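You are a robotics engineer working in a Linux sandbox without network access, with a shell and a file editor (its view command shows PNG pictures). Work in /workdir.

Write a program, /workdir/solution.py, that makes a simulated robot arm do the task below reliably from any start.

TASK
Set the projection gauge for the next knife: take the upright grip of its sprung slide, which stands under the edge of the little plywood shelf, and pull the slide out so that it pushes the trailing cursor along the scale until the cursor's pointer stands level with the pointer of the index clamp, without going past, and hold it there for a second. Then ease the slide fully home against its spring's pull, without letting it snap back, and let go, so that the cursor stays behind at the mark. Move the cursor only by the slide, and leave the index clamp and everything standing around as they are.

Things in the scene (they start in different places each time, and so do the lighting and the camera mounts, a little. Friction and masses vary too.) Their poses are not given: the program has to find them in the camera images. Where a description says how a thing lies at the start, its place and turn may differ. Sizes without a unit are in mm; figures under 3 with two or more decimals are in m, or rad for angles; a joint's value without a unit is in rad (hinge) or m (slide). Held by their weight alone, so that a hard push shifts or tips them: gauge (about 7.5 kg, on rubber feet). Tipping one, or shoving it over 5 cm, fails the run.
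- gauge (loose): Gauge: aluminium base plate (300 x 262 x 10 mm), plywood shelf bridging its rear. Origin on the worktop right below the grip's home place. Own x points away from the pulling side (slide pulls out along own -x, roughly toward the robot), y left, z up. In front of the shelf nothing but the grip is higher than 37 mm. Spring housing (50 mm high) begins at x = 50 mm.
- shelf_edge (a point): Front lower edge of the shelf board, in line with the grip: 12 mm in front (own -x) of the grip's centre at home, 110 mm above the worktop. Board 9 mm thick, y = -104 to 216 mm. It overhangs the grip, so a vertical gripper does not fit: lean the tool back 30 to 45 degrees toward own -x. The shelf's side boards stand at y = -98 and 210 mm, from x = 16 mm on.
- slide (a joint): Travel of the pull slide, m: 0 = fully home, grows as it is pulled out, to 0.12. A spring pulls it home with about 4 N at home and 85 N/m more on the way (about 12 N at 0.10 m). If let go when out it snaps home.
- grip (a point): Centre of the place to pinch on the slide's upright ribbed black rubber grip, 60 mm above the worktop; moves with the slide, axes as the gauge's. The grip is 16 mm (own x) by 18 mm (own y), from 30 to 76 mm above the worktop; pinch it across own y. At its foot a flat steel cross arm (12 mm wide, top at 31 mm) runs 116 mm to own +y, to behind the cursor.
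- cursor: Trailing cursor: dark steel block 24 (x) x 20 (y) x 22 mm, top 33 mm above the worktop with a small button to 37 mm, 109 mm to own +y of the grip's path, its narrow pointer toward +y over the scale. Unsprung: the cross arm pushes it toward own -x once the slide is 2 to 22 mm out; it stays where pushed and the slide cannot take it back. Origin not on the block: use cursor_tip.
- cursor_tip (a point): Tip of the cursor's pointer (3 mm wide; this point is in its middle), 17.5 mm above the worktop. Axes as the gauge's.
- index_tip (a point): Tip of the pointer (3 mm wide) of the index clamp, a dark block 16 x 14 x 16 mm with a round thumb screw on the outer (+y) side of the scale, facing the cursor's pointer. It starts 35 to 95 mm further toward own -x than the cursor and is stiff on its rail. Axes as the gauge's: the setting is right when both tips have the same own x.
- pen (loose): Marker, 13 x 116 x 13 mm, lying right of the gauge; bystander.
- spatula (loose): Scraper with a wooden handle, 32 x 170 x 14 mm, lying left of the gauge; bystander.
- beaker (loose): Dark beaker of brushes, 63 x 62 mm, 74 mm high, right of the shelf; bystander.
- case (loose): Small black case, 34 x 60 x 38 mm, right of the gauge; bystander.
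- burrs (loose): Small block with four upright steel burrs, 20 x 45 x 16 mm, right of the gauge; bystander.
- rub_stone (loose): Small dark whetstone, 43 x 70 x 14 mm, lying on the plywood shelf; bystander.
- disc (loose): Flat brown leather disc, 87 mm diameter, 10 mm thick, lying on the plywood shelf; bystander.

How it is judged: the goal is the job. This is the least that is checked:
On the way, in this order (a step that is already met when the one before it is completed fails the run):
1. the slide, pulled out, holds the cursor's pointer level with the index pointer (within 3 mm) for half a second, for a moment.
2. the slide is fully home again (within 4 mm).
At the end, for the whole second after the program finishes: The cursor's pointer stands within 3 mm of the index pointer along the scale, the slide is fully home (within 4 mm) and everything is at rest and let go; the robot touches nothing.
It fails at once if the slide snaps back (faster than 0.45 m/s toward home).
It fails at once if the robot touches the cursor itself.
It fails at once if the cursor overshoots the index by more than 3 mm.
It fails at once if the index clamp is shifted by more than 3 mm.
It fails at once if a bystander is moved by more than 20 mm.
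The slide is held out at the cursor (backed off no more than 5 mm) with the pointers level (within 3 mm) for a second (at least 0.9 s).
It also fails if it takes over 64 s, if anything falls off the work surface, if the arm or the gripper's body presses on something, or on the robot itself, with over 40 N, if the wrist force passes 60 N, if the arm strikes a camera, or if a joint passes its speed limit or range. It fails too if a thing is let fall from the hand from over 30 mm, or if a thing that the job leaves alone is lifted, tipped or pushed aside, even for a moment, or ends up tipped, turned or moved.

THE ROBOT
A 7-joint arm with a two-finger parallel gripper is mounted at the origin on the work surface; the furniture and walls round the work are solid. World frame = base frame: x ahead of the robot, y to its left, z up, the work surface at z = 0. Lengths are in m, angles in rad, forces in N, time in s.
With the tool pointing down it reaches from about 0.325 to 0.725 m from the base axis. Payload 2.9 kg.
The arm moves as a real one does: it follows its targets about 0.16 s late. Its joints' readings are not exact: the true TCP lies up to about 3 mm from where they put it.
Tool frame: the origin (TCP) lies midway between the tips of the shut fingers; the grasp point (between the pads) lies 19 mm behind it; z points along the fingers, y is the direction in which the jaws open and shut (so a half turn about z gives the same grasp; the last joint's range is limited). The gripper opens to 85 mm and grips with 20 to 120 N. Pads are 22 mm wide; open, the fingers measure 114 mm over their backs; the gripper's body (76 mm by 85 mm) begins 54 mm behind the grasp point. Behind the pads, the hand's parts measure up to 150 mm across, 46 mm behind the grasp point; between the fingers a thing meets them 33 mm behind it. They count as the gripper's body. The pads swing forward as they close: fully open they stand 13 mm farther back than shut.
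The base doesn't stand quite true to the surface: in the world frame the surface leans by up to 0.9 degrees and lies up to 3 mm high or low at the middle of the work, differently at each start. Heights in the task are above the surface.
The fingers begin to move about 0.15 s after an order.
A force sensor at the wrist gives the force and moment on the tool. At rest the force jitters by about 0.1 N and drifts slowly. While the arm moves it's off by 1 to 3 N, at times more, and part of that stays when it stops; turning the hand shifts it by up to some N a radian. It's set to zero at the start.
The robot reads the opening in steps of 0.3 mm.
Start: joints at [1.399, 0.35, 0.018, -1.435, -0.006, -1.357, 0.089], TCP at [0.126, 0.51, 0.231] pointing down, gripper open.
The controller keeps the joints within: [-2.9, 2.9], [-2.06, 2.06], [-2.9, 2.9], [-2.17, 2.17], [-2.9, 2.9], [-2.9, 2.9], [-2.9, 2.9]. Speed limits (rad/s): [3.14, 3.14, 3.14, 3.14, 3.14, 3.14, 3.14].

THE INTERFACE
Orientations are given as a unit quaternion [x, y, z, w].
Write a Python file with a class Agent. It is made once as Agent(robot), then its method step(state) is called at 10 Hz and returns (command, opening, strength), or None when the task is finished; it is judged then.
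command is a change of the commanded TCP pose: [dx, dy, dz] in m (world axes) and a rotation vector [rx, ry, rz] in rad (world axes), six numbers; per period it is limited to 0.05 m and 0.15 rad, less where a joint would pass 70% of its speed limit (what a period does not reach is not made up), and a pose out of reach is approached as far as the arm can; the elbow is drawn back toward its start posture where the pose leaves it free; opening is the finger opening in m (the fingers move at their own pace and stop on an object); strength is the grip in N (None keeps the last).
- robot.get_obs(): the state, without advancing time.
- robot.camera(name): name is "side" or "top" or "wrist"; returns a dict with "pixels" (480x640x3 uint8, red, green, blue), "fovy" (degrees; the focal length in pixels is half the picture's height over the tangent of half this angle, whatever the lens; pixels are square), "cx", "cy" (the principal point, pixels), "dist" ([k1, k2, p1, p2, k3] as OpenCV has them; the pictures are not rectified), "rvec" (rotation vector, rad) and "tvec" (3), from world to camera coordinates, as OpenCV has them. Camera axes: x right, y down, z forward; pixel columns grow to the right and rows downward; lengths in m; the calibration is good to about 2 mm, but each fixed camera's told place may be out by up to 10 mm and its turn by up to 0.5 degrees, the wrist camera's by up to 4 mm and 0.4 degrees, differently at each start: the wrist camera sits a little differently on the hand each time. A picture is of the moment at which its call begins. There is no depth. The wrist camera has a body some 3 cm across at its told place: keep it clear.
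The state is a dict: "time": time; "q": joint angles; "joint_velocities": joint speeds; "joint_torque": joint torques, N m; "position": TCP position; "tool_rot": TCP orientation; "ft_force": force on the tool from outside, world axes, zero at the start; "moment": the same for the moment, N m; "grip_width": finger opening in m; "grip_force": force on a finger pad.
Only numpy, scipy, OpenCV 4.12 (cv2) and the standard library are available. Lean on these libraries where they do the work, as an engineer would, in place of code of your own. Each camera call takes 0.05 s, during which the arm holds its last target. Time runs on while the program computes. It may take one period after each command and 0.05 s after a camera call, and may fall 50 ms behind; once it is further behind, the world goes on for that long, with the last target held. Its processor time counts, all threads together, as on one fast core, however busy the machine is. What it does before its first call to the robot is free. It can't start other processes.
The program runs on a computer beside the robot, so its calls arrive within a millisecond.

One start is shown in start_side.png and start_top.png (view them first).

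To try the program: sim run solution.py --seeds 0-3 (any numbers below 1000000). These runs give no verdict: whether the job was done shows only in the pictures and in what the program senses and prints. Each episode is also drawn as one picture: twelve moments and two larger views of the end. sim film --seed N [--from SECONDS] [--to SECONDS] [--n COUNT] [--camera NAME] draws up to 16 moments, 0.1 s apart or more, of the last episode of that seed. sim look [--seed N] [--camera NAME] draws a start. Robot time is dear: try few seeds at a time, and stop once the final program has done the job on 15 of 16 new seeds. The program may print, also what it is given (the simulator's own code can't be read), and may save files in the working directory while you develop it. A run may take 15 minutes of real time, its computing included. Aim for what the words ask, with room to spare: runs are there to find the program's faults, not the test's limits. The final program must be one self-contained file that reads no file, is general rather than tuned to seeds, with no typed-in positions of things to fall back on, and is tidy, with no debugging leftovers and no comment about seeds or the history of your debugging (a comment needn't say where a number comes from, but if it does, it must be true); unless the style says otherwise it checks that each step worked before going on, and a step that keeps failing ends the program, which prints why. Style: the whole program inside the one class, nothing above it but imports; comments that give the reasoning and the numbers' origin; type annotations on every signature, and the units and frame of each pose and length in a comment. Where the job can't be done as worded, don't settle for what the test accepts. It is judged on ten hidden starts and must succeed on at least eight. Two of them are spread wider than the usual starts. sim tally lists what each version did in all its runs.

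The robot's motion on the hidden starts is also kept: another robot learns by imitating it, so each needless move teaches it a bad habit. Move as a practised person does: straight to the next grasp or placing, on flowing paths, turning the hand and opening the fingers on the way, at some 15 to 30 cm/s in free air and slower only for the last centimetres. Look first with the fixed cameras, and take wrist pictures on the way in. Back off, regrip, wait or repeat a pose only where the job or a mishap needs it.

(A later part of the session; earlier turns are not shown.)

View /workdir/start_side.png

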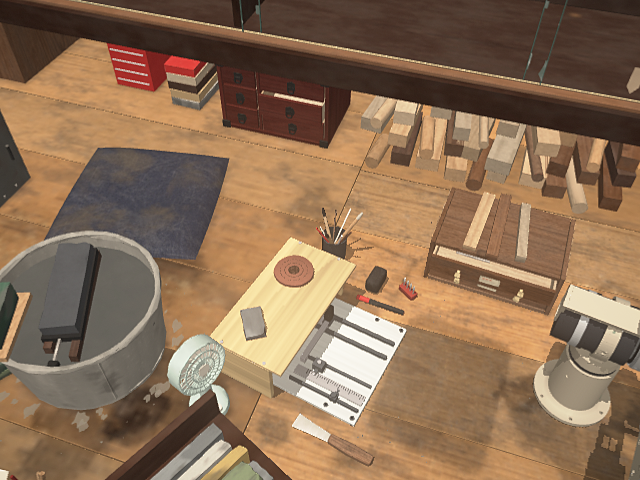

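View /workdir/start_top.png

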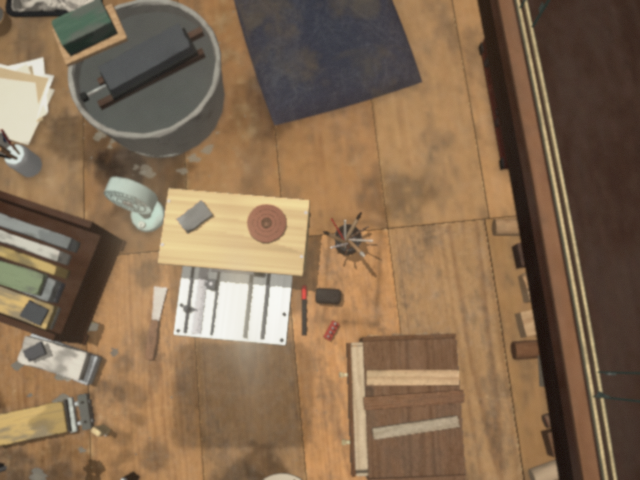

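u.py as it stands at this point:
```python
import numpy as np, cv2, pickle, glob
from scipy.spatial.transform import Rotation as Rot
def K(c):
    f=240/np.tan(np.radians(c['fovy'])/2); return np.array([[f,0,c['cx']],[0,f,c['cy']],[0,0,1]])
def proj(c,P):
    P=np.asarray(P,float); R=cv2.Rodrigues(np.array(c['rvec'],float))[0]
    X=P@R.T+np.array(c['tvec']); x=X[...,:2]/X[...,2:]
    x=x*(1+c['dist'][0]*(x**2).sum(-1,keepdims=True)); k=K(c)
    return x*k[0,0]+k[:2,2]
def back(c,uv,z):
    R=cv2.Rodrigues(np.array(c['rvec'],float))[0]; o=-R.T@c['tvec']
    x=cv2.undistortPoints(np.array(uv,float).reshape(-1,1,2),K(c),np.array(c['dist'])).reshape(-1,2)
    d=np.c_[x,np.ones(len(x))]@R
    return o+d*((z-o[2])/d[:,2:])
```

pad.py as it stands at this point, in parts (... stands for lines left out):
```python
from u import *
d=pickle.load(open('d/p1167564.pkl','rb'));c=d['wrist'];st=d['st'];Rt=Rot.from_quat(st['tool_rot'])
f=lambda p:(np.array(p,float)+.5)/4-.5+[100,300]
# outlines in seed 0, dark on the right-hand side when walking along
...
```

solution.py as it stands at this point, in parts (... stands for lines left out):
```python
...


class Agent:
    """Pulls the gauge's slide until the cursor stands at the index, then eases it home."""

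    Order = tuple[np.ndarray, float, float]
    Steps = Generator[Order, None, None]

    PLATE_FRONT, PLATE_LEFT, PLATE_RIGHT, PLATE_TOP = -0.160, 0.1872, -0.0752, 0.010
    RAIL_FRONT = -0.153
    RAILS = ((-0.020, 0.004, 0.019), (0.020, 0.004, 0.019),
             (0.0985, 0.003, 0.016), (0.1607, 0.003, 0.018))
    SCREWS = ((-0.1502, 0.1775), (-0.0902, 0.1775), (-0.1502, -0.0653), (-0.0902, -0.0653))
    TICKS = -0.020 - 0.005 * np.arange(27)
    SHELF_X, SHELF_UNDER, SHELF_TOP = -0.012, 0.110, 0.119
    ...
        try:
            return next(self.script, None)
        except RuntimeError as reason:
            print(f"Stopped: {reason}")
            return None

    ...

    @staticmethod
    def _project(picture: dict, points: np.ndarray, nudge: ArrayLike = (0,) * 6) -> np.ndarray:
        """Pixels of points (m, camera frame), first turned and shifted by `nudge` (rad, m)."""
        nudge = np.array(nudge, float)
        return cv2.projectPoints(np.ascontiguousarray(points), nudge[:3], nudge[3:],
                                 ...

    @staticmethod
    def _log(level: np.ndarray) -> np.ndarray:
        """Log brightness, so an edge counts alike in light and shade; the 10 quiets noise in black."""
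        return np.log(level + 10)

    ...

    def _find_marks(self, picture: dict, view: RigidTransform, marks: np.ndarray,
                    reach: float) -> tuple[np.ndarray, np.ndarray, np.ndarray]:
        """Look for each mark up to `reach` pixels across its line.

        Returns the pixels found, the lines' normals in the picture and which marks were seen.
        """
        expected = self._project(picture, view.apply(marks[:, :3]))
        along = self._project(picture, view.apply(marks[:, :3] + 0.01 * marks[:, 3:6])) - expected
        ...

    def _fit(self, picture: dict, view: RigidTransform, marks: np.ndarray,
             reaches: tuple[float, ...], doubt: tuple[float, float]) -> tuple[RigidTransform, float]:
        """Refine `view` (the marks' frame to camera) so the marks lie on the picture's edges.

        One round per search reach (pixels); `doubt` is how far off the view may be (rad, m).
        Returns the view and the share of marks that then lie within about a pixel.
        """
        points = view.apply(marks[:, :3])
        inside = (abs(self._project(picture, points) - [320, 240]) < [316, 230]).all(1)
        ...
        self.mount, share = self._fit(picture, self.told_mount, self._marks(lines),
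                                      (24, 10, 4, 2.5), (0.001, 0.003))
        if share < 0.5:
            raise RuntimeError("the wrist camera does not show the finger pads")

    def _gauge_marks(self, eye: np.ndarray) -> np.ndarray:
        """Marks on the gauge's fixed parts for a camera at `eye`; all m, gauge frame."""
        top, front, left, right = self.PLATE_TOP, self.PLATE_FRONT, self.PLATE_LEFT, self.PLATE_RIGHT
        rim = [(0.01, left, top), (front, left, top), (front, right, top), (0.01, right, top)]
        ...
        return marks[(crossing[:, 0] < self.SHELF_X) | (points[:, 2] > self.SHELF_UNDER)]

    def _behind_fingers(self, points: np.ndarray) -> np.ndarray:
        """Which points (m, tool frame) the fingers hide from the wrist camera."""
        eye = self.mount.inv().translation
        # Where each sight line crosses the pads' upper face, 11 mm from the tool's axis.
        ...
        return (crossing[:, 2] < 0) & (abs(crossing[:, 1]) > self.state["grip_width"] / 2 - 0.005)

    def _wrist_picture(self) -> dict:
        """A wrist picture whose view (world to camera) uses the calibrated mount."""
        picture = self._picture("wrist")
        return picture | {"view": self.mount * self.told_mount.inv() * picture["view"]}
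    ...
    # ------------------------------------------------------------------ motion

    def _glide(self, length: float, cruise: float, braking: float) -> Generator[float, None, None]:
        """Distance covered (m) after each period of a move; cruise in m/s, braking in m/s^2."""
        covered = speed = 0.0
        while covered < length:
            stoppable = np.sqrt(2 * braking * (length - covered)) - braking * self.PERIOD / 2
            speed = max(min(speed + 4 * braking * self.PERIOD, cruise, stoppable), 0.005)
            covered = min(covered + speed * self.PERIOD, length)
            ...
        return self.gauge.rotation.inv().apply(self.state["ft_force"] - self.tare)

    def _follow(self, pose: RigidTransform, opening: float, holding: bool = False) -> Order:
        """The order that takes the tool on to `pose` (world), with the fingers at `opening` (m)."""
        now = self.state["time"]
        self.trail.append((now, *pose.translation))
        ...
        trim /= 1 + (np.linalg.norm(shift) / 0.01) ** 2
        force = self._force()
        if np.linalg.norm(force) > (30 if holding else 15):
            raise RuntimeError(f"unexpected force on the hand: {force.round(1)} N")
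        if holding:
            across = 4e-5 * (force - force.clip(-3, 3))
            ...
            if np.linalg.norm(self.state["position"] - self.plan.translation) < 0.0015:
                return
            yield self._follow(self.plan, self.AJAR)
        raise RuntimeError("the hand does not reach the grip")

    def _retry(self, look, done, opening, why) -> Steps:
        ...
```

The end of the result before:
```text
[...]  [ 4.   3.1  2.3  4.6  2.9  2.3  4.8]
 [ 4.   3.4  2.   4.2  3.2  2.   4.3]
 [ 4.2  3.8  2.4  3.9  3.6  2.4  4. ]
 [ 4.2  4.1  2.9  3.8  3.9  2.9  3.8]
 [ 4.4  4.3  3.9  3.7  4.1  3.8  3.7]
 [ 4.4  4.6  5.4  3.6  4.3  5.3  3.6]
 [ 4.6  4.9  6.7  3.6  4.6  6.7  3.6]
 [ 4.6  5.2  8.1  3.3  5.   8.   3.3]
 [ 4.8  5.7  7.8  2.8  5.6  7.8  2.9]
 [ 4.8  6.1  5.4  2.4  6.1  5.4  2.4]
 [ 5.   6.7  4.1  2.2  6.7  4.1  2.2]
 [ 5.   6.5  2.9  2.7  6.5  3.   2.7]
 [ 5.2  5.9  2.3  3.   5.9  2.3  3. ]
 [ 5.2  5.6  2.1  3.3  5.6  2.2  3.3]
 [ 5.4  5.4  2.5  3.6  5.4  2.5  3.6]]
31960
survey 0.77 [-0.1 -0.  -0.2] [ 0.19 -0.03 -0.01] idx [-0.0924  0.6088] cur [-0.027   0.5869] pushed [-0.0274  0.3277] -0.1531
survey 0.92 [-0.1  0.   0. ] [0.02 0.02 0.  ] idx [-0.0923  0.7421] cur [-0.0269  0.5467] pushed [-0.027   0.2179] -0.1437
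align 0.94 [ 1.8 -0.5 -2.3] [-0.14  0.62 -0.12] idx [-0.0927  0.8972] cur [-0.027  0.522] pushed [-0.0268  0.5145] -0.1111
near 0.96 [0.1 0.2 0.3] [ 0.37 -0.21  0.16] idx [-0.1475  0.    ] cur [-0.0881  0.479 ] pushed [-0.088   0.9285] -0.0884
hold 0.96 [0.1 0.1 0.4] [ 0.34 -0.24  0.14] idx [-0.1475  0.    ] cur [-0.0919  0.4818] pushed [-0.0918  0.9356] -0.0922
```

```bash
cd /workdir; cat > solution.py <<'E'
from collections.abc import Callable, Generator, Iterator
from typing import Any

import cv2
import numpy as np
from numpy.typing import ArrayLike
from scipy.interpolate import BSpline
from scipy.optimize import least_squares
from scipy.spatial.transform import RigidTransform, Rotation


class Agent:
    """Pulls the gauge's slide until the cursor stands at the index, then eases it home.

    The top camera finds the gauge roughly. The hand sweeps in over the scale, where the wrist
    camera fixes the gauge's pose and reads the index. The pull is metered by the joints and
    checked against the scale's ticks, which the wrist camera sees beside the cursor.

    Units are m, rad, s and N throughout. Frames: world (the robot's base), gauge and tool as
    the task defines them, camera as in OpenCV. A pose takes its own frame to the world; a
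    "view" takes some frame to the camera's.
    """

    Order = tuple[np.ndarray, float, float]  # change of pose (world), opening, strength
    Steps = Iterator[Order]

    # The gauge (m, gauge frame), from the task's description.
    SHELF_X, SHELF_UNDER, SHELF_TOP = -0.012, 0.110, 0.119
    POINTER_Z = 0.0175
    GRIP_WIDTH = 0.018
    FULL_TRAVEL = 0.120
    PUSHED_X = -0.018  # cursor's pointer from the grip when pushed: half arm (12) + half block (24)
    # The gauge (m, gauge frame), measured by fitting wrist pictures from several sides.
    PLATE_FRONT, PLATE_LEFT, PLATE_RIGHT, PLATE_TOP = -0.160, 0.1872, -0.0752, 0.010
    RAIL_FRONT = -0.153
    RAILS = ((-0.020, 0.004, 0.019), (0.020, 0.004, 0.019),  # middle y, half width, top z
             (0.0985, 0.003, 0.016), (0.1607, 0.003, 0.018))
    SCREWS = ((-0.1502, 0.1775), (-0.0902, 0.1775), (-0.1502, -0.0653), (-0.0902, -0.0653))
    TICKS = -0.020 - 0.005 * np.arange(27)  # x; every fifth is long
    # Kinds of mark: dark against bright, wood against metal, a long tick, any tick.
    STEP, METAL, LONG_TICK, TICK = range(4)

    # Little lean, because more of it folds the elbow to its limit on a long pull.
    LEAN = np.radians(32)
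    # TCP (m, gauge frame) when pinching. By touch, the finger links meet the shelf at x = 6 mm
    # with 30 degrees of lean and 11 mm with 35, so this leaves 6 mm; the pads' tips cover the
    # grip and stay 10 mm above the cross arm.
    GRASP = np.array([0.002, 0.0, 0.047])
    CLEAR = np.array([-0.065, 0.0, 0.095])  # TCP (m, gauge frame) drawn back from the shelf
    OPEN, AJAR = 0.085, 0.040  # m; wide to see the scale between the fingers, then 11 mm a side
    STRENGTH = 70.0  # N; five times the spring's greatest pull
    SHORT = 0.0004  # m; aim this far before the mark, as the cursor cannot be taken back
    PERIOD = 0.1  # s
    LAG = 0.145  # s behind its targets, fitted to the arm's recorded motion

    def __init__(self, robot: Any) -> None:
        self.robot = robot
        self.state: dict = {}
        self.gauge = RigidTransform.identity()  # best estimate of the gauge's pose
        self.mount = self.told_mount = RigidTransform.identity()  # tool to wrist camera
        self.readings: list[float] = []  # of the index pointer's x (m, gauge frame)
        self.plan = RigidTransform.identity()  # the tool's pose as last planned
        self.trail: list[tuple] = []  # time (s) and planned position (m, world)
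        self.tare = np.zeros(3)  # N, world
        self.home_x = 0.0  # the TCP's x (m, gauge frame) with the slide held at home
        self.script = self._job()

    def step(self, state: dict) -> Order | None:
        """The next order, or None when the job is done or given up."""
        self.state = state
        try:
            return next(self.script, None)
        except RuntimeError as reason:
            print(f"Stopped: {reason}")
            return None

    # ------------------------------------------------------------------ the job

    def _job(self) -> Steps:
        """The whole job, one order per period."""
        self.plan = self._hand()
        self._calibrate_wrist()
        self._find_gauge()
        yield from self._approach()
        yield from self._take_grip()
        trouble = None
        try:
            yield from self._set_cursor()
        except RuntimeError as reason:
            trouble = reason  # the slide must still be brought home gently
        yield from self._ease_home()
        yield from self._let_go()
        if trouble:
            raise trouble

    def _approach(self) -> Steps:
        """One sweep from the start, over the scale and in to the grip, looking on the way."""
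        start = self.gauge.inv() * self.plan
        path, run = self._way_in()
        leaning = Rotation.from_euler("xy", [np.pi, -self.LEAN])  # camera toward the shelf
        swing = (leaning * start.rotation.inv()).as_rotvec()
        turned_by = run[np.argmax(path[:, 1] < 0.15)]  # the turn ends above the scale
        frame, aligned = self.gauge, False
        for covered in self._glide(run[-1], 0.28, 0.12):
            point = np.array([np.interp(covered, run, axis) for axis in path.T])
            hand_y = self.gauge.inv().apply(self.state["position"])[1]
            # The open fingers frame the index while the hand's y is between 0.19 and 0.09.
            if not self._index_known():
                if point[1] < 0.09:
                    yield from self._insist(self._survey, self.OPEN, "the index cannot be read")
                elif hand_y < 0.19:
                    self._survey()
            # The joints' errors change with posture, so the last look is taken near the grip.
            elif not aligned:
                if point[0] > -0.045:
                    yield from self._insist(self._align, self.AJAR, "the gauge is lost from view")
                    aligned = True
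                elif hand_y < 0.025:
                    aligned = self._align()
            # Each new estimate of the gauge is blended in, so that the path has no kink.
            gap = frame.inv() * self.gauge
            frame = frame * self._pose(0.35 * gap.translation, 0.35 * gap.rotation.as_rotvec())
            part = min(covered / turned_by, 1)
            turn = Rotation.from_rotvec(part**2 * (3 - 2 * part) * swing) * start.rotation
            yield self._follow(frame * RigidTransform.from_components(point, turn),
                               self.AJAR if self._index_known() else self.OPEN)

    def _way_in(self) -> tuple[np.ndarray, np.ndarray]:
        """Points of the TCP's path to the grip (m, gauge frame) and the length run to each (m)."""
        # Over the scale, high enough to see the whole plate; then down in line with the grip.
        corners = np.array([(-0.115, 0.21, 0.18), (-0.105, 0.09, 0.145), (-0.09, 0, 0.07),
                            (-0.045, 0, self.GRASP[2]), self.GRASP])
        # Get there on an arc round the base: the chord would fold the elbow to its limit.
        start = self.plan.translation
        halfway = (start + self.gauge.apply(corners[0])) / 2
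        halfway[:2] *= np.linalg.norm(start[:2]) / np.linalg.norm(halfway[:2])
        corners = np.vstack([self.gauge.inv().apply([start, halfway]), corners])
        path = BSpline([0, 0, 0, 0, 1, 2, 3, 4, 4, 4, 4], corners, 3)(np.linspace(0, 4, 400))
        return path, np.append(0, np.linalg.norm(np.diff(path, axis=0), axis=1).cumsum())

    def _take_grip(self) -> Steps:
        """Pinch the grip; after a miss, back off, look again and try once more."""
        for attempt in range(2):
            if attempt:
                yield from self._insist(self._align, self.AJAR, "the gauge is lost from view")
                yield from self._move_to(self.GRASP)
            # Sideways the arm is soft (about 1.4 N/mm), so the fingers can centre it that far.
            yield from self._await(lambda: (abs(self._place() - self.GRASP) < [0.002, 0.004, 0.002]).all(),
                                   self.AJAR, False, "the hand does not reach the grip")
            self.tare = self.state["ft_force"]
            for _ in range(15):
                width = self.state["grip_width"]
                yield self._follow(self.plan, 0.0, True)
                if self._holding() and abs(self.state["grip_width"] - width) < 0.0005:
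                    self.home_x = self._place()[0]
                    return
            yield from self._let_go()
        raise RuntimeError("the fingers do not close on the grip")

    def _set_cursor(self) -> Steps:
        """Pull until the pointers are level, make sure that they are, and hold for a second."""
        index = np.mean(self.readings[-2:])
        goal = self.PUSHED_X - index - self.SHORT  # slide travel, m
        if not 0.03 < goal < self.FULL_TRAVEL:
            raise RuntimeError("the index lies outside the slide's range")
        # Slip or joint error is read off the scale while there is still room to allow for it.
        error = None
        for travel in self._glide(goal, 0.08, 0.05):
            if error is None and 0.002 < goal - travel < 0.006:
                error = self._travel_error()
            yield self._slide_to(travel + (error or 0.0))
        for _ in range(4):
            yield from self._await(lambda: self._travel() > self._planned_travel() - 0.0005,
                                   0.0, True, "the slide does not come out to the mark")
            error = self._travel_error()
            if error is None:
                yield self._follow(self.plan, 0.0, True)
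                continue
            left = goal + self.SHORT - self._travel() + error  # between the pointers, m
            if left < -0.002:
                raise RuntimeError(f"the cursor has passed the index by {-1000 * left:.1f} mm")
            if left < 0.0013:
                break
            yield self._slide_to(goal + error)
        else:
            left = None
        until = self.state["time"] + 1.1
        while self.state["time"] < until:
            yield self._follow(self.plan, 0.0, True)
        if left is None:
            raise RuntimeError("the wrist camera does not confirm that the pointers are level")

    def _ease_home(self) -> Steps:
        """Give way to the spring, then feel for the stop so that nothing snaps on letting go."""
        out = self._planned_travel()
        for back in self._glide(out, 0.08, 0.06):
            yield self._slide_to(out - back)
            if self._seated():
                return
        for beyond in np.arange(0, 0.006, 0.0004):
            if self._seated():
                return
            yield self._slide_to(-beyond)
        raise RuntimeError("the slide's home stop cannot be felt")

    def _seated(self) -> bool:
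        """Whether the stop has taken over the spring's 4 N from the hand, near the home place."""
        return self._travel() < 0.002 and self._force()[0] < 0.5

    def _let_go(self) -> Steps:
        """Open the fingers and draw the hand back from under the shelf."""
        yield from self._await(lambda: self.state["grip_width"] > self.GRIP_WIDTH + 0.008,
                               self.AJAR, True, "the fingers do not open")
        yield from self._move_to(self.CLEAR)

    # ------------------------------------------------------------------ motion

    @staticmethod
    def _pose(position: ArrayLike, turn: ArrayLike = (0, 0, 0)) -> RigidTransform:
        """Transform from a position (m) and a rotation vector (rad), both in the parent frame."""
        return RigidTransform.from_components(np.array(position, float),
                                              Rotation.from_rotvec(np.array(turn, float)))

    def _hand(self) -> RigidTransform:
        """The tool's pose (world) as the joints read it."""
        return self._pose(self.state["position"],
                          Rotation.from_quat(self.state["tool_rot"]).as_rotvec())

    def _place(self) -> np.ndarray:
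        """The TCP (m, gauge frame) as the joints read it."""
        return self.gauge.inv().apply(self.state["position"])

    def _travel(self) -> float:
        """How far out the held slide is (m), by the joints."""
        return self.home_x - self._place()[0]

    def _planned_travel(self) -> float:
        """How far out the held slide was last sent (m)."""
        return self.home_x - self.gauge.inv().apply(self.plan.translation)[0]

    def _force(self) -> np.ndarray:
        """Force on the tool (N, gauge axes) since the tare."""
        return self.gauge.rotation.inv().apply(self.state["ft_force"] - self.tare)

    def _holding(self) -> bool:
        """Whether the pads squeeze something as wide as the grip (they sink in about 2 mm)."""
        return self.state["grip_force"] > 20 and abs(self.state["grip_width"] - self.GRIP_WIDTH) < 0.005

    def _glide(self, length: float, cruise: float, braking: float) -> Generator[float, None, None]:
        """Distance covered (m) after each period of a move; cruise in m/s, braking in m/s^2.

        It gathers speed four times as briskly as it brakes.
        """
        covered = speed = 0.0
        while covered < length:
            stoppable = np.sqrt(2 * braking * (length - covered)) - braking * self.PERIOD / 2
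            speed = max(min(speed + 4 * braking * self.PERIOD, cruise, stoppable), 0.005)
            covered = min(covered + speed * self.PERIOD, length)
            yield covered

    def _follow(self, pose: RigidTransform, opening: float, on_grip: bool = False) -> Order:
        """The order that takes the tool on to `pose` (world), with the fingers at `opening` (m)."""
        force = self._force()
        # Well below the 40 N that the robot may press with and that could shift the gauge.
        if np.linalg.norm(force) > (32 if on_grip else 20):
            raise RuntimeError(f"unexpected force on the hand: {force.round(1)} N")
        # Friction and load keep the arm some mm off its target, so each order also takes
        # out a share of the distance to where the arm should be by now.
        self.trail.append((self.state["time"], *self.plan.translation))
        times, *track = np.transpose(self.trail[-5:])
        due = np.array([np.interp(times[-1] - self.LAG, times, axis) for axis in track])
        trim = 0.17 * (due - self.state["position"]).clip(-0.005, 0.005)
        turn = (pose.rotation * self.plan.rotation.inv()).as_rotvec()
        if on_grip:
            # Across the rails the slide sets the position: give way to forces over 2 N instead,
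            # at 0.05 mm per N and period, which settles in about half a second.
            along = self.gauge.rotation.inv().apply(trim)[0]
            trim = self.gauge.rotation.apply([along, *5e-5 * (force - force.clip(-2, 2))[1:]])
        elif np.linalg.norm(turn) < 0.002:
            turn += 0.15 * (pose.rotation * self._hand().rotation.inv()).as_rotvec().clip(-0.01, 0.01)
        shift = pose.translation - self.plan.translation
        self.plan = pose
        return np.append(shift + trim, turn), opening, self.STRENGTH

    def _move_to(self, point: np.ndarray) -> Steps:
        """Move the TCP straight to `point` (m, gauge frame) with the fingers ajar."""
        start = self.plan
        way = self.gauge.apply(point) - start.translation
        length = np.linalg.norm(way)
        for covered in self._glide(length, 0.2, 0.2):
            yield self._follow(self._pose(way * covered / length) * start, self.AJAR)

    def _slide_to(self, travel: float) -> Order:
        """The order that takes the held slide to `travel` (m) along its rails."""
        if not self._holding():
            raise RuntimeError("the grip has slipped from the fingers")
        shift = self.gauge.rotation.apply([self._planned_travel() - travel, 0, 0])
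        return self._follow(self._pose(shift) * self.plan, 0.0, True)

    def _await(self, done: Callable[[], bool], opening: float, on_grip: bool, failure: str) -> Steps:
        """Keep the planned pose, fingers at `opening` (m), until `done`; give up after 4 s."""
        until = self.state["time"] + 4
        while not done():
            if self.state["time"] > until:
                raise RuntimeError(failure)
            yield self._follow(self.plan, opening, on_grip)

    def _insist(self, look: Callable[[], bool], opening: float, failure: str) -> Steps:
        """Stop and look again until it works: for when the pictures on the move were no good."""
        yield from self._await(look, opening, False, failure)

    # ------------------------------------------------------------------ looking

    def _calibrate_wrist(self) -> None:
        """Find the wrist camera's true place on the hand from the open pads, which it sees."""
        picture = self._picture("wrist")
        y = self.state["grip_width"] / 2
        # A black pad's outline (m, tool frame) as traced in wrist pictures of the open hand:
        # the tip's corner, the tip, the lower edge and the seam with the grey finger.
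        outline = [((0.0095, y, -0.0163), (0.0095, y + 0.002, -0.0163)),
                   ((-0.006, y, -0.014), (0.0075, y, -0.014)),
                   ((-0.011, y, -0.040), (-0.011, y, -0.019)),
                   ((0.011, y + 0.0008, -0.024), (0.011, y + 0.0008, -0.050))]
        mirror = np.array([1, -1, 1])
        lines = [(a, b, 10, self.STEP) for a, b in outline]
        lines += [(b * mirror, a * mirror, 10, self.STEP) for a, b in outline]
        self.told_mount = picture["view"] * self._hand()
        # The pads cannot tell a small turn from a shift, and the shift is the larger error.
        self.mount, share = self._fit(picture, self.told_mount, self._marks(lines),
                                      (24, 10, 4, 2.5), (0.001, 0.003))
        if share < 0.5:
            raise RuntimeError("the wrist camera does not show the finger pads")

    def _find_gauge(self) -> None:
        """Search the top camera's picture of the worktop ahead of the robot for the gauge."""
        self.gauge, contrast = self._match_plate(self._picture("top"), self._pose([0.6, 0, 0]), 0.3,
                                                 np.radians(np.arange(-44, 45, 2)), 0.004)
        if contrast < 40:
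            raise RuntimeError("the top camera does not show the gauge")

    def _survey(self) -> bool:
        """Fix the gauge and read the index in a wrist picture; whether the index is now known."""
        picture = self._wrist_picture()
        guess = self.gauge
        if not self.readings:  # the top camera's calibration may put it 2 cm off
            guess, _ = self._match_plate(picture, guess, 0.035, np.radians([-2, 0, 2]), 0.002)
        gauge = self._fit_gauge(picture, guess)
        if gauge is not None:
            self.gauge = gauge
            # Both sides of the 3 mm pointer and of its 8 mm root, over the index's whole range.
            edges = [(side * half, y_from, y_to, self.POINTER_Z, side) for side in (1, -1)
                     for half, y_from, y_to in ((0.0015, 0.1395, 0.145), (0.004, 0.147, 0.152))]
            index = self._locate(picture, gauge, edges, -0.148, -0.040)
            if index is not None:
                self.readings.append(index)
        return self._index_known()

    def _index_known(self) -> bool:
        """Whether the last two readings of the index agree to about a pixel (0.7 mm)."""
        return len(self.readings) > 1 and abs(self.readings[-1] - self.readings[-2]) < 0.0007

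    def _align(self) -> bool:
        """Refresh the gauge's pose from a wrist picture; whether that worked."""
        gauge = self._fit_gauge(self._wrist_picture(), self.gauge)
        if gauge is not None:
            self.gauge = gauge
        return gauge is not None

    def _travel_error(self) -> float | None:
        """How far (m) the pushed cursor is seen behind where the joints put it; None if unseen."""
        picture = self._wrist_picture()
        gauge = self._fit_gauge(picture, self.gauge)
        if gauge is None:
            return None
        expected = self.PUSHED_X - self._travel()
        # The picture's border leaves only the inner half of the block and of its bright button.
        edges = [(side * 0.0117, 0.101, 0.107, 0.0325, side) for side in (1, -1)]
        edges += [(side * 0.0039, 0.1065, 0.1085, 0.0365, -side) for side in (1, -1)]
        seen = self._locate(picture, gauge, edges, expected - 0.005, expected + 0.005)
        return None if seen is None else seen - expected

    def _fit_gauge(self, picture: dict, guess: RigidTransform) -> RigidTransform | None:
        """The gauge's pose (world) from a wrist picture and a guess good to 4 mm, or None."""
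        view = picture["view"] * guess
        marks = self._gauge_marks(view.inv().translation)
        marks = marks[~self._behind_fingers((self.mount.inv() * view).apply(marks[:, :3]))]
        # The ticks repeat every 5 mm, so they join in only once the fit is close.
        view, _ = self._fit(picture, view, marks[marks[:, 6] != self.TICK], (10, 5), (0.005, 0.005))
        view, share = self._fit(picture, view, marks, (3, 2.5), (0.005, 0.005))
        return picture["view"].inv() * view if share > 0.65 else None

    def _gauge_marks(self, eye: np.ndarray) -> np.ndarray:
        """Marks on the gauge's fixed parts for a camera at `eye`; all m, gauge frame."""
        top, front, left, right = self.PLATE_TOP, self.PLATE_FRONT, self.PLATE_LEFT, self.PLATE_RIGHT
        rim = [(0.01, left, top), (front, left, top), (front, right, top), (0.01, right, top)]
        lines = [(a, b, 20, self.METAL) for a, b in zip(rim, rim[1:])]
        shelf = self.SHELF_UNDER + 0.001  # the board's edge is rounded
        lines.append(((self.SHELF_X, -0.04, shelf), (self.SHELF_X, 0.16, shelf), 24, self.METAL))
        for y, half_width, height in self.RAILS:
            for side in (1, -1):
                # A rail's outline is its foot on the near side and its top on the far side.
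                edge = y + side * half_width
                z = top if side * (eye[1] - edge) > 0 else height
                ends = [(self.RAIL_FRONT + 0.004, edge, z), (-0.01, edge, z)]
                lines.append((*ends[::side], 14, self.STEP))
        lines += [((x, 0.133, 0.012), (x, 0.135, 0.012), 3, self.LONG_TICK) for x in self.TICKS[::5]]
        lines += [((x, 0.126, 0.012), (x, 0.128, 0.012), 2, self.TICK) for x in self.TICKS]
        ring = [0.005 * np.array([np.cos(a), -np.sin(a), 0]) for a in np.arange(9) * np.pi / 4]
        for x, y in self.SCREWS:
            lines += [((x, y, 0.011) + a, (x, y, 0.011) + b, 1, self.STEP)
                      for a, b in zip(ring, ring[1:])]
        return self._marks(lines)

    def _behind_fingers(self, points: np.ndarray) -> np.ndarray:
        """Which points (m, tool frame) the fingers hide from the wrist camera."""
        eye = self.mount.inv().translation
        # Where each sight line crosses the plane of the pads' upper edges, x = 11 mm.
        crossing = eye + (points - eye) * (0.011 - eye[0]) / np.minimum(points[:, :1] - eye[0], -1e-6)
        return (crossing[:, 2] < 0) & (abs(crossing[:, 1]) > self.state["grip_width"] / 2 - 0.005)

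    # ------------------------------------------------------------------ picture tools

    def _picture(self, name: str) -> dict:
        """Take a picture: RGB "pixels", lens ("K", "dist") and told "view" (world to camera)."""
        told = self.robot.camera(name)
        focal = told["pixels"].shape[0] / 2 / np.tan(np.radians(told["fovy"]) / 2)
        return {
            "pixels": told["pixels"].astype(np.float32),
            "K": np.array([[focal, 0, told["cx"]], [0, focal, told["cy"]], [0, 0, 1]]),
            "dist": np.array(told["dist"], float),
            "view": self._pose(told["tvec"], told["rvec"]),
        }

    def _wrist_picture(self) -> dict:
        """A wrist picture whose view (world to camera) uses the calibrated mount."""
        picture = self._picture("wrist")
        return picture | {"view": self.mount * self.told_mount.inv() * picture["view"]}

    @staticmethod
    def _project(picture: dict, points: np.ndarray, nudge: ArrayLike = (0,) * 6) -> np.ndarray:
        """Pixels of points (m, camera frame), first turned and shifted by `nudge` (rad, m)."""
        nudge = np.array(nudge, float)
        return cv2.projectPoints(np.ascontiguousarray(points), nudge[:3], nudge[3:],
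                                 picture["K"], picture["dist"])[0][:, 0]

    @staticmethod
    def _plan_view(picture: dict, frame: RigidTransform, corner: ArrayLike,
                   size: tuple[int, int], pitch: float) -> np.ndarray:
        """Resample a level plane of `frame` (a pose in the world); size is (columns, rows).

        Pixel (row, column) shows the point corner + pitch * (column, row, 0), in m in that frame.
        """
        view = picture["view"] * frame
        axes = view.rotation.as_matrix()
        to_ray = np.column_stack([axes[:, 0] * pitch, axes[:, 1] * pitch, view.apply(corner)])
        maps = cv2.initUndistortRectifyMap(picture["K"], picture["dist"], np.linalg.inv(to_ray),
                                           np.eye(3), size, cv2.CV_32FC1)
        return cv2.remap(picture["pixels"], *maps, cv2.INTER_LINEAR)

    @staticmethod
    def _log(level: np.ndarray) -> np.ndarray:
        """Log brightness, so an edge counts alike in light and shade; the 10 quiets noise in black."""
        return np.log(level + 10)

    def _match_plate(self, picture: dict, guess: RigidTransform, span: float, yaws: np.ndarray,
                     pitch: float) -> tuple[RigidTransform, float]:
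        """Rough gauge pose (world) from the white plate, and its contrast in grey levels.

        Searches `span` (m) each way round `guess` (world) and the `yaws` (rad) from it,
        on a grid of `pitch` (m).
        """
        middle = np.array([-0.100, 0.056, 0.0])  # of the plate's open part; m, gauge frame
        half = round(0.175 / pitch)  # the template holds that part at any yaw
        reach = half + round(span / pitch)
        corner = middle + [-reach * pitch, -reach * pitch, self.PLATE_TOP]
        plan = self._plan_view(picture, guess, corner, (2 * reach + 1,) * 2, pitch)
        white = np.minimum(plan[..., 0], plan[..., 2])  # high on bare metal, low on wood
        u, v = np.meshgrid(*[np.arange(-half, half + 1, dtype=np.float32) * pitch] * 2)
        found = []
        for yaw in yaws:
            x = middle[0] + np.cos(yaw) * u + np.sin(yaw) * v
            y = middle[1] - np.sin(yaw) * u + np.cos(yaw) * v
            bright = (x > self.PLATE_FRONT) & (y > self.PLATE_RIGHT) & (y < self.PLATE_LEFT)
            for rail_y, half_width, _ in self.RAILS:
                bright &= (abs(y - rail_y) > half_width + 0.001) | (x < self.RAIL_FRONT)
            # The plate in front of the shelf, less its dark rails and a rim of worktop 20 mm wide.
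            used = ((x > self.PLATE_FRONT - 0.02) & (x < -0.04)
                    & (y > self.PLATE_RIGHT - 0.02) & (y < self.PLATE_LEFT + 0.02))
            plus, minus = used & bright, used & ~bright
            template = (plus / plus.sum() - minus / minus.sum()).astype(np.float32)
            _, contrast, _, at = cv2.minMaxLoc(cv2.matchTemplate(white, template, cv2.TM_CCORR))
            found.append((contrast, yaw, at))
        contrast, yaw, at = max(found)
        shift = np.append((np.array(at) + half - reach) * pitch, 0)
        return guess * self._pose(middle + shift, (0, 0, yaw)) * self._pose(-middle), contrast

    @staticmethod
    def _marks(lines: list[tuple]) -> np.ndarray:
        """Sample lines (start, end, count, kind) into rows of point (m), direction (m), kind.

        Seen from the camera, an edge runs with its dark (or wooden) side on the right.
        """
        return np.vstack([
            np.column_stack([np.linspace(start, end, count),
                             np.tile(np.subtract(end, start), (count, 1)), np.full(count, kind)])
            for start, end, count, kind in lines])

    def _find_marks(self, picture: dict, view: RigidTransform, marks: np.ndarray,
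                    reach: float) -> tuple[np.ndarray, np.ndarray, np.ndarray]:
        """Look for each mark up to `reach` pixels across its line.

        Returns the pixels found, the lines' normals in the picture and which marks were seen.
        """
        expected = self._project(picture, view.apply(marks[:, :3]))
        along = self._project(picture, view.apply(marks[:, :3] + 0.01 * marks[:, 3:6])) - expected
        normal = along[:, ::-1] * [1, -1] / np.linalg.norm(along, axis=1, keepdims=True)
        offsets = np.arange(-reach - 2, reach + 2.1, 0.25)  # 2 px (8 samples) spare at each end
        grid = (expected[:, None] + offsets[:, None] * normal[:, None]).astype(np.float32)
        rgb = cv2.remap(picture["pixels"], grid, None, cv2.INTER_LINEAR)
        grey = self._log(rgb.mean(2))
        blue = self._log(rgb[..., 2]) - self._log(rgb[..., 0])
        kind = marks[:, 6:]
        level = np.where(kind == self.METAL, blue, grey)
        # A tick is darker than both sides 2 px away; an edge rises over 1.5 px.
        response = np.where(np.isin(kind, (self.LONG_TICK, self.TICK)),
                            np.minimum(grey[:, 16:], grey[:, :-16]) - grey[:, 8:-8],
                            level[:, 11:-5] - level[:, 5:-11])
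        offsets = offsets[8:-8]
        peak, best = response.max(1), offsets[response.argmax(1)]
        # The centroid of the peak's upper part gives a fraction of a pixel.
        weight = (response - 0.6 * peak[:, None]).clip(1e-9) * (abs(offsets - best[:, None]) < 1.6)
        offset = (weight * offsets).sum(1) / weight.sum(1)
        return expected + offset[:, None] * normal, normal, (peak > 0.07) & (abs(best) < reach)

    def _fit(self, picture: dict, view: RigidTransform, marks: np.ndarray,
             reaches: tuple[float, ...], doubt: tuple[float, float]) -> tuple[RigidTransform, float]:
        """Refine `view` (the marks' frame to camera) so the marks lie on the picture's edges.

        One round per search reach (pixels); `doubt` is how far off the view may be (rad, m).
        Returns the view and the share of marks that then lie within a pixel.
        """
        points = view.apply(marks[:, :3])
        centre = np.array(picture["pixels"].shape[1::-1]) / 2
        inside = (abs(self._project(picture, points) - centre) < centre - 4).all(1)
        inside &= np.hypot(points[:, 0], points[:, 1]) < points[:, 2]  # lens model: 45 degrees
        marks, points = marks[inside], points[inside]
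        if len(marks) < 30:
            return view, 0.0
        scale, nudge = np.repeat(doubt, 3), np.zeros(6)
        for reach in reaches:
            pixels, normal, seen = self._find_marks(
                picture, self._pose(nudge[3:], nudge[:3]) * view, marks, reach)

            def misfit(trial: np.ndarray) -> np.ndarray:
                across = ((self._project(picture, points, trial) - pixels) * normal).sum(1)
                # Large misfits level off, because shadows offer false edges.
                return np.append(np.tanh(across[seen] / (0.6 * reach)) * 0.6 * reach, trial / scale)

            fit = least_squares(misfit, nudge, x_scale=scale, max_nfev=6)
            nudge = fit.x
        return self._pose(nudge[3:], nudge[:3]) * view, (abs(fit.fun[:-6]) < 1).sum() / len(marks)

    def _locate(self, picture: dict, gauge: RigidTransform, edges: list[tuple],
                low: float, high: float) -> float | None:
        """Slide a part's edges along the scale from `low` to `high`; its x, or None if unseen.

        Each edge is (x from the part's middle, y from, y to, z, +1 if brighter toward +x).
        All lengths are m in the frame `gauge` (a pose in the world).
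        """
        pitch, gap = 0.0001, 5  # brightness is compared 0.5 mm each side of the edge
        count = round((high - low) / pitch)
        score = np.zeros(count)
        for x, y_from, y_to, z, sign in edges:
            strip = self._plan_view(picture, gauge, (low + x - gap * pitch, y_from, z),
                                    (count + 2 * gap, round((y_to - y_from) / pitch)), pitch)
            grey = self._log(strip[::4].mean(2))
            # The response saturates, so that several faint true edges outvote one strong shadow.
            rise = sign * (grey[:, 2 * gap:] - grey[:, :-2 * gap])
            score += np.tanh(rise / 0.35).mean(0) / len(edges)
        if score.max() < 0.38:  # a lone edge out of four scores 0.25 at most
            return None
        near = slice(max(score.argmax() - 10, 0), score.argmax() + 11)
        weight = (score[near] - 0.7 * score.max()).clip(1e-9)
        return low + pitch * np.average(np.arange(count)[near], weights=weight)
E
cat > dev.txt <<'E'

import pickle,time
Base=Agent
class Agent(Base):
    def __init__(s,r):
        super().__init__(r);s.log=[];s.notes=[];s.cpu=0
    def _fit(s,*a):
        r=super()._fit(*a);s.share=r[1];return r
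    def _fit_gauge(s,p,g):
        G=super()._fit_gauge(p,g)
        s.notes.append(('pic',s.state,[dict(p,pixels=p['pixels'].astype('u1'),view=p['view'].as_matrix())],g.as_matrix(),s.mount.as_matrix()))
        print(' t%.2f'%s.state['time'],(s._place()*1e3).round().astype(int),'share %.2f'%s.share,None if G is None else ((s.gauge.inv()*G).translation*1e3).round(1));return G
    def _locate(s,p,g,e,lo,hi):
        r=super()._locate(p,g,e,lo,hi);print('      loc',r and round(r*1e3,2),'exp %.2f'%((lo+hi)*500) if hi-lo<.02 else '');return r
    def step(s,st):
        t=time.process_time();o=super().step(st)
        if s.log:s.cpu=max(s.cpu,time.process_time()-t)
        s.log.append((st,s.plan.as_matrix(),s.gauge.as_matrix(),o))
        if o is None:
            k=int(abs(s.log[0][0]['q'][0])*1e7%1e5);pickle.dump((s.log,s.notes),open('d/r%d.pkl'%k,'wb'));print('log',k,'cpu %.3f'%s.cpu)
        return o
    def _take_grip(s):
        t=s.state['time'];yield from super()._take_grip();print(' pinch %.2f-%.2f'%(t,s.state['time']),(s._place()*1e3).round(1),s._force().round(1),'gauge',s.gauge.translation.round(3),s.gauge.rotation.as_rotvec(degrees=True).round(1))
    def _let_go(s):
        print(' let go %.2f travel %.2f'%(s.state['time'],s._travel()*1e3),s._force().round(1));yield from super()._let_go()
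    def _job(s):
        yield from super()._job()
        print(' done %.1f'%s.state['time'],'max q4',min(l[0]['q'][3] for l in s.log).round(2))
        p0=s.plan;d=s.gauge.apply([-.1,.14,.13])-p0.translation;n=np.linalg.norm(d)
        for c in s._glide(n,.25,.3):yield s._follow(s._pose(d*c/n)*p0,.085)
        for i in range(3):yield s._follow(s.plan,.085)
        p=s._wrist_picture();G=s._fit_gauge(p,s.gauge)
        i=Base._locate(s,p,G,[(k*h,a,b,.0175,k) for k in(1,-1) for h,a,b in((.0015,.1395,.145),(.004,.147,.152))],-.148,-.04)
        c=Base._locate(s,p,G,[(k*.004,.122,.126,.0175,k) for k in(1,-1)]+[(k*.0042,.1075,.1105,.0365,-k) for k in(1,-1)],-.148,-.01)
        print('SHORT BY %.2f mm'%((c-i)*1e3))
        cv2.imwrite('d/end%d.png'%int(abs(s.log[0][0]['q'][0])*1e7%1e5),s._plan_view(p,G,(i-.02,.095,.0175),(400,800),1e-4)[...,::-1])
E
for s in $(seq 8 47); do f=$(sim look --seed $s --camera top | awk '{print $2}'); cp $f d/top$s.png; done
cat > off3.py <<'E'
from u import *
from solution import *
d=pickle.load(open('d/p1167564.pkl','rb'))
class Rb:
    def camera(s,n):return s.c
rb=Rb();A=Agent(rb);o=[]
for s in range(2,48):
    im=cv2.imread(f'd/top{s}.png');rb.c=dict(d['top'],pixels=im[...,::-1]);p=A._picture('top')
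    G,c=A._match_plate(p,A._pose([.6,0,0]),.3,np.radians(np.arange(-44,45,2)),.004);print(s,G.translation[:2].round(3),G.rotation.as_rotvec(degrees=True)[2].round(),round(c),end=' | ')
    t=A._plan_view(p,G,(-.18,-.09,.01),(160,240),.00125)[::-1,::-1,::-1].transpose(1,0,2).astype('u1').copy();cv2.putText(t,str(s),(100,60),0,.8,(0,0,255),2);o.append(t)
o+=[o[0]*0]*2
cv2.imwrite('d/b.png',np.vstack([np.hstack(o[i:i+8]) for i in range(0,48,8)]))
E
python3 off3.py; echo
cat solution.py dev.txt > dev.py; sim run dev.py --seeds 0-1 | tee o.txt
```

View /workdir/d/b.png

```text
2 [ 0.61 -0.12] -12.0 118 | 3 [ 0.606 -0.055] -2.0 115 | 4 [ 0.617 -0.053] -10.0 115 | 5 [ 0.63  -0.046] -6.0 110 | 6 [ 0.625 -0.129] -10.0 99 | 7 [ 0.631 -0.013] -8.0 110 | 8 [ 0.577 -0.078] 12.0 111 | 9 [ 0.574 -0.18 ] 2.0 111 | 10 [ 0.658 -0.17 ] -6.0 112 | 11 [ 0.541 -0.009] -16.0 99 | 12 [ 0.618 -0.048] -12.0 123 | 13 [ 0.635 -0.081] -8.0 117 | 14 [ 0.567 -0.094] 8.0 109 | 15 [ 0.526 -0.008] -18.0 103 | 16 [ 0.635 -0.065] -8.0 114 | 17 [ 0.642 -0.126] -6.0 103 | 18 [ 0.57  -0.144] -18.0 111 | 19 [ 0.603 -0.115] -14.0 114 | 20 [ 0.621 -0.049] 6.0 92 | 21 [ 0.639 -0.123] -14.0 105 | 22 [ 0.578 -0.22 ] 2.0 109 | 23 [ 0.645 -0.177] -10.0 105 | 24 [ 0.63  -0.195] -2.0 99 | 25 [ 0.638 -0.079] -2.0 73 | 26 [ 0.578 -0.084] 2.0 111 | 27 [ 0.618 -0.086] -6.0 109 | 28 [0.518 0.016] -12.0 118 | 29 [ 0.561 -0.109] -10.0 119 | 30 [ 0.604 -0.124] 0.0 97 | 31 [ 0.654 -0.18 ] 2.0 114 | 32 [ 0.58  -0.115] -4.0 102 | 33 [ 0.591 -0.059] -14.0 106 | 34 [ 0.604 -0.125] 4.0 104 | 35 [ 0.593 -0.162] 12.0 106 | 36 [ 0.579 -0.213] -8.0 106 | 37 [ 0.616 -0.077] 4.0 115 | 38 [ 0.604 -0.063] -4.0 102 | 39 [ 0.57  -0.016] -12.0 114 | 40 [ 0.64  -0.177] -22.0 117 | 41 [ 0.635 -0.158] 8.0 120 | 42 [ 0.594 -0.179] -2.0 101 | 43 [ 0.591 -0.182] 8.0 114 | 44 [ 0.564 -0.198] 10.0 87 | 45 [ 0.571 -0.21 ] 8.0 85 | 46 [ 0.646 -0.276] 2.0 111 | 47 [ 0.653 -0.061] -16.0 122 | 
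seed 0: ran (15.8 s)
  peaks (forces smoothed over 0.04 s; joint_speed as a share of its limit): {'wrist_N': 14.65, 'joint_speed': 0.34}
  printed:
    [ WARN:0@10.298] global loadsave.cpp:1063 imwrite_ Unsupported depth image for selected encoder is fallbacked to CV_8U.
     t2.80 [-124  171  168] share 0.92 [-6.3 -0.5  0.8]
          loc -111.69 
     t2.95 [-105  140  155] share 0.92 [ 0.5 -0.2 -0.1]
          loc -111.47 
     t3.80 [-82  17  82] share 0.87 [ 1.6 -1.  -0.5]
     pinch 5.05-5.55 [ 2.7  0.5 46.2] [-2.5  4.   4.4] gauge [ 0.608 -0.158  0.   ] [  1.4   0.3 -16. ]
     t7.15 [-79   0  46] share 0.95 [ 0.5 -0.3  0.4]
          loc -99.44 exp -99.31
     t7.90 [-90   0  46] share 0.96 [-0.2 -0.6  0.3]
          loc -110.64 exp -110.61
     let go 11.55 travel -0.01 [-0.3  2.8  7.9]
     done 12.9 max q4 -2.12
     t14.45 [-98 141 131] share 0.95 [-1.3  0.7  0.8]
    SHORT BY 0.22 mm
    log 60251 cpu 0.038
seed 1: ran (14.9 s)
  peaks (forces smoothed over 0.04 s; joint_speed as a share of its limit): {'wrist_N': 13.36, 'joint_speed': 0.61}
  printed:
    [ WARN:0@10.063] global loadsave.cpp:1063 imwrite_ Unsupported depth image for selected encoder is fallbacked to CV_8U.
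     t2.40 [-115  176  165] share 0.91 [  6.7 -12.5  -0.1]
          loc -92.24 
     t2.55 [-119  156  154] share 0.91 [ 0.5 -0.3 -0.1]
          loc -92.32 
     t3.40 [-86  15  82] share 0.93 [ 1.9 -0.3 -1.8]
     pinch 4.65-5.55 [ 1.9  0.7 47.2] [-1.4  4.   2.4] gauge [ 0.599 -0.049 -0.002] [ 0.6  1.  10.6]
     t6.85 [-58   0  47] share 0.94 [-0.   0.1 -0.3]
          loc -77.88 exp -77.90
     t7.60 [-72   0  47] share 0.94 [ 0.1  0.  -0.2]
          loc -91.52 exp -91.54
     let go 10.75 travel 0.11 [-1.2  3.6  8. ]
     done 12.1 max q4 -2.17
     t13.55 [-99 141 131] share 0.93 [-2.1  0.2  0.4]
    SHORT BY 0.58 mm
    log 31960 cpu 0.038
seed 0 drawn, picture: /workdir/pics/film_7_0.png
seed 1 drawn, picture: /workdir/pics/film_7_1.png
2 run
```

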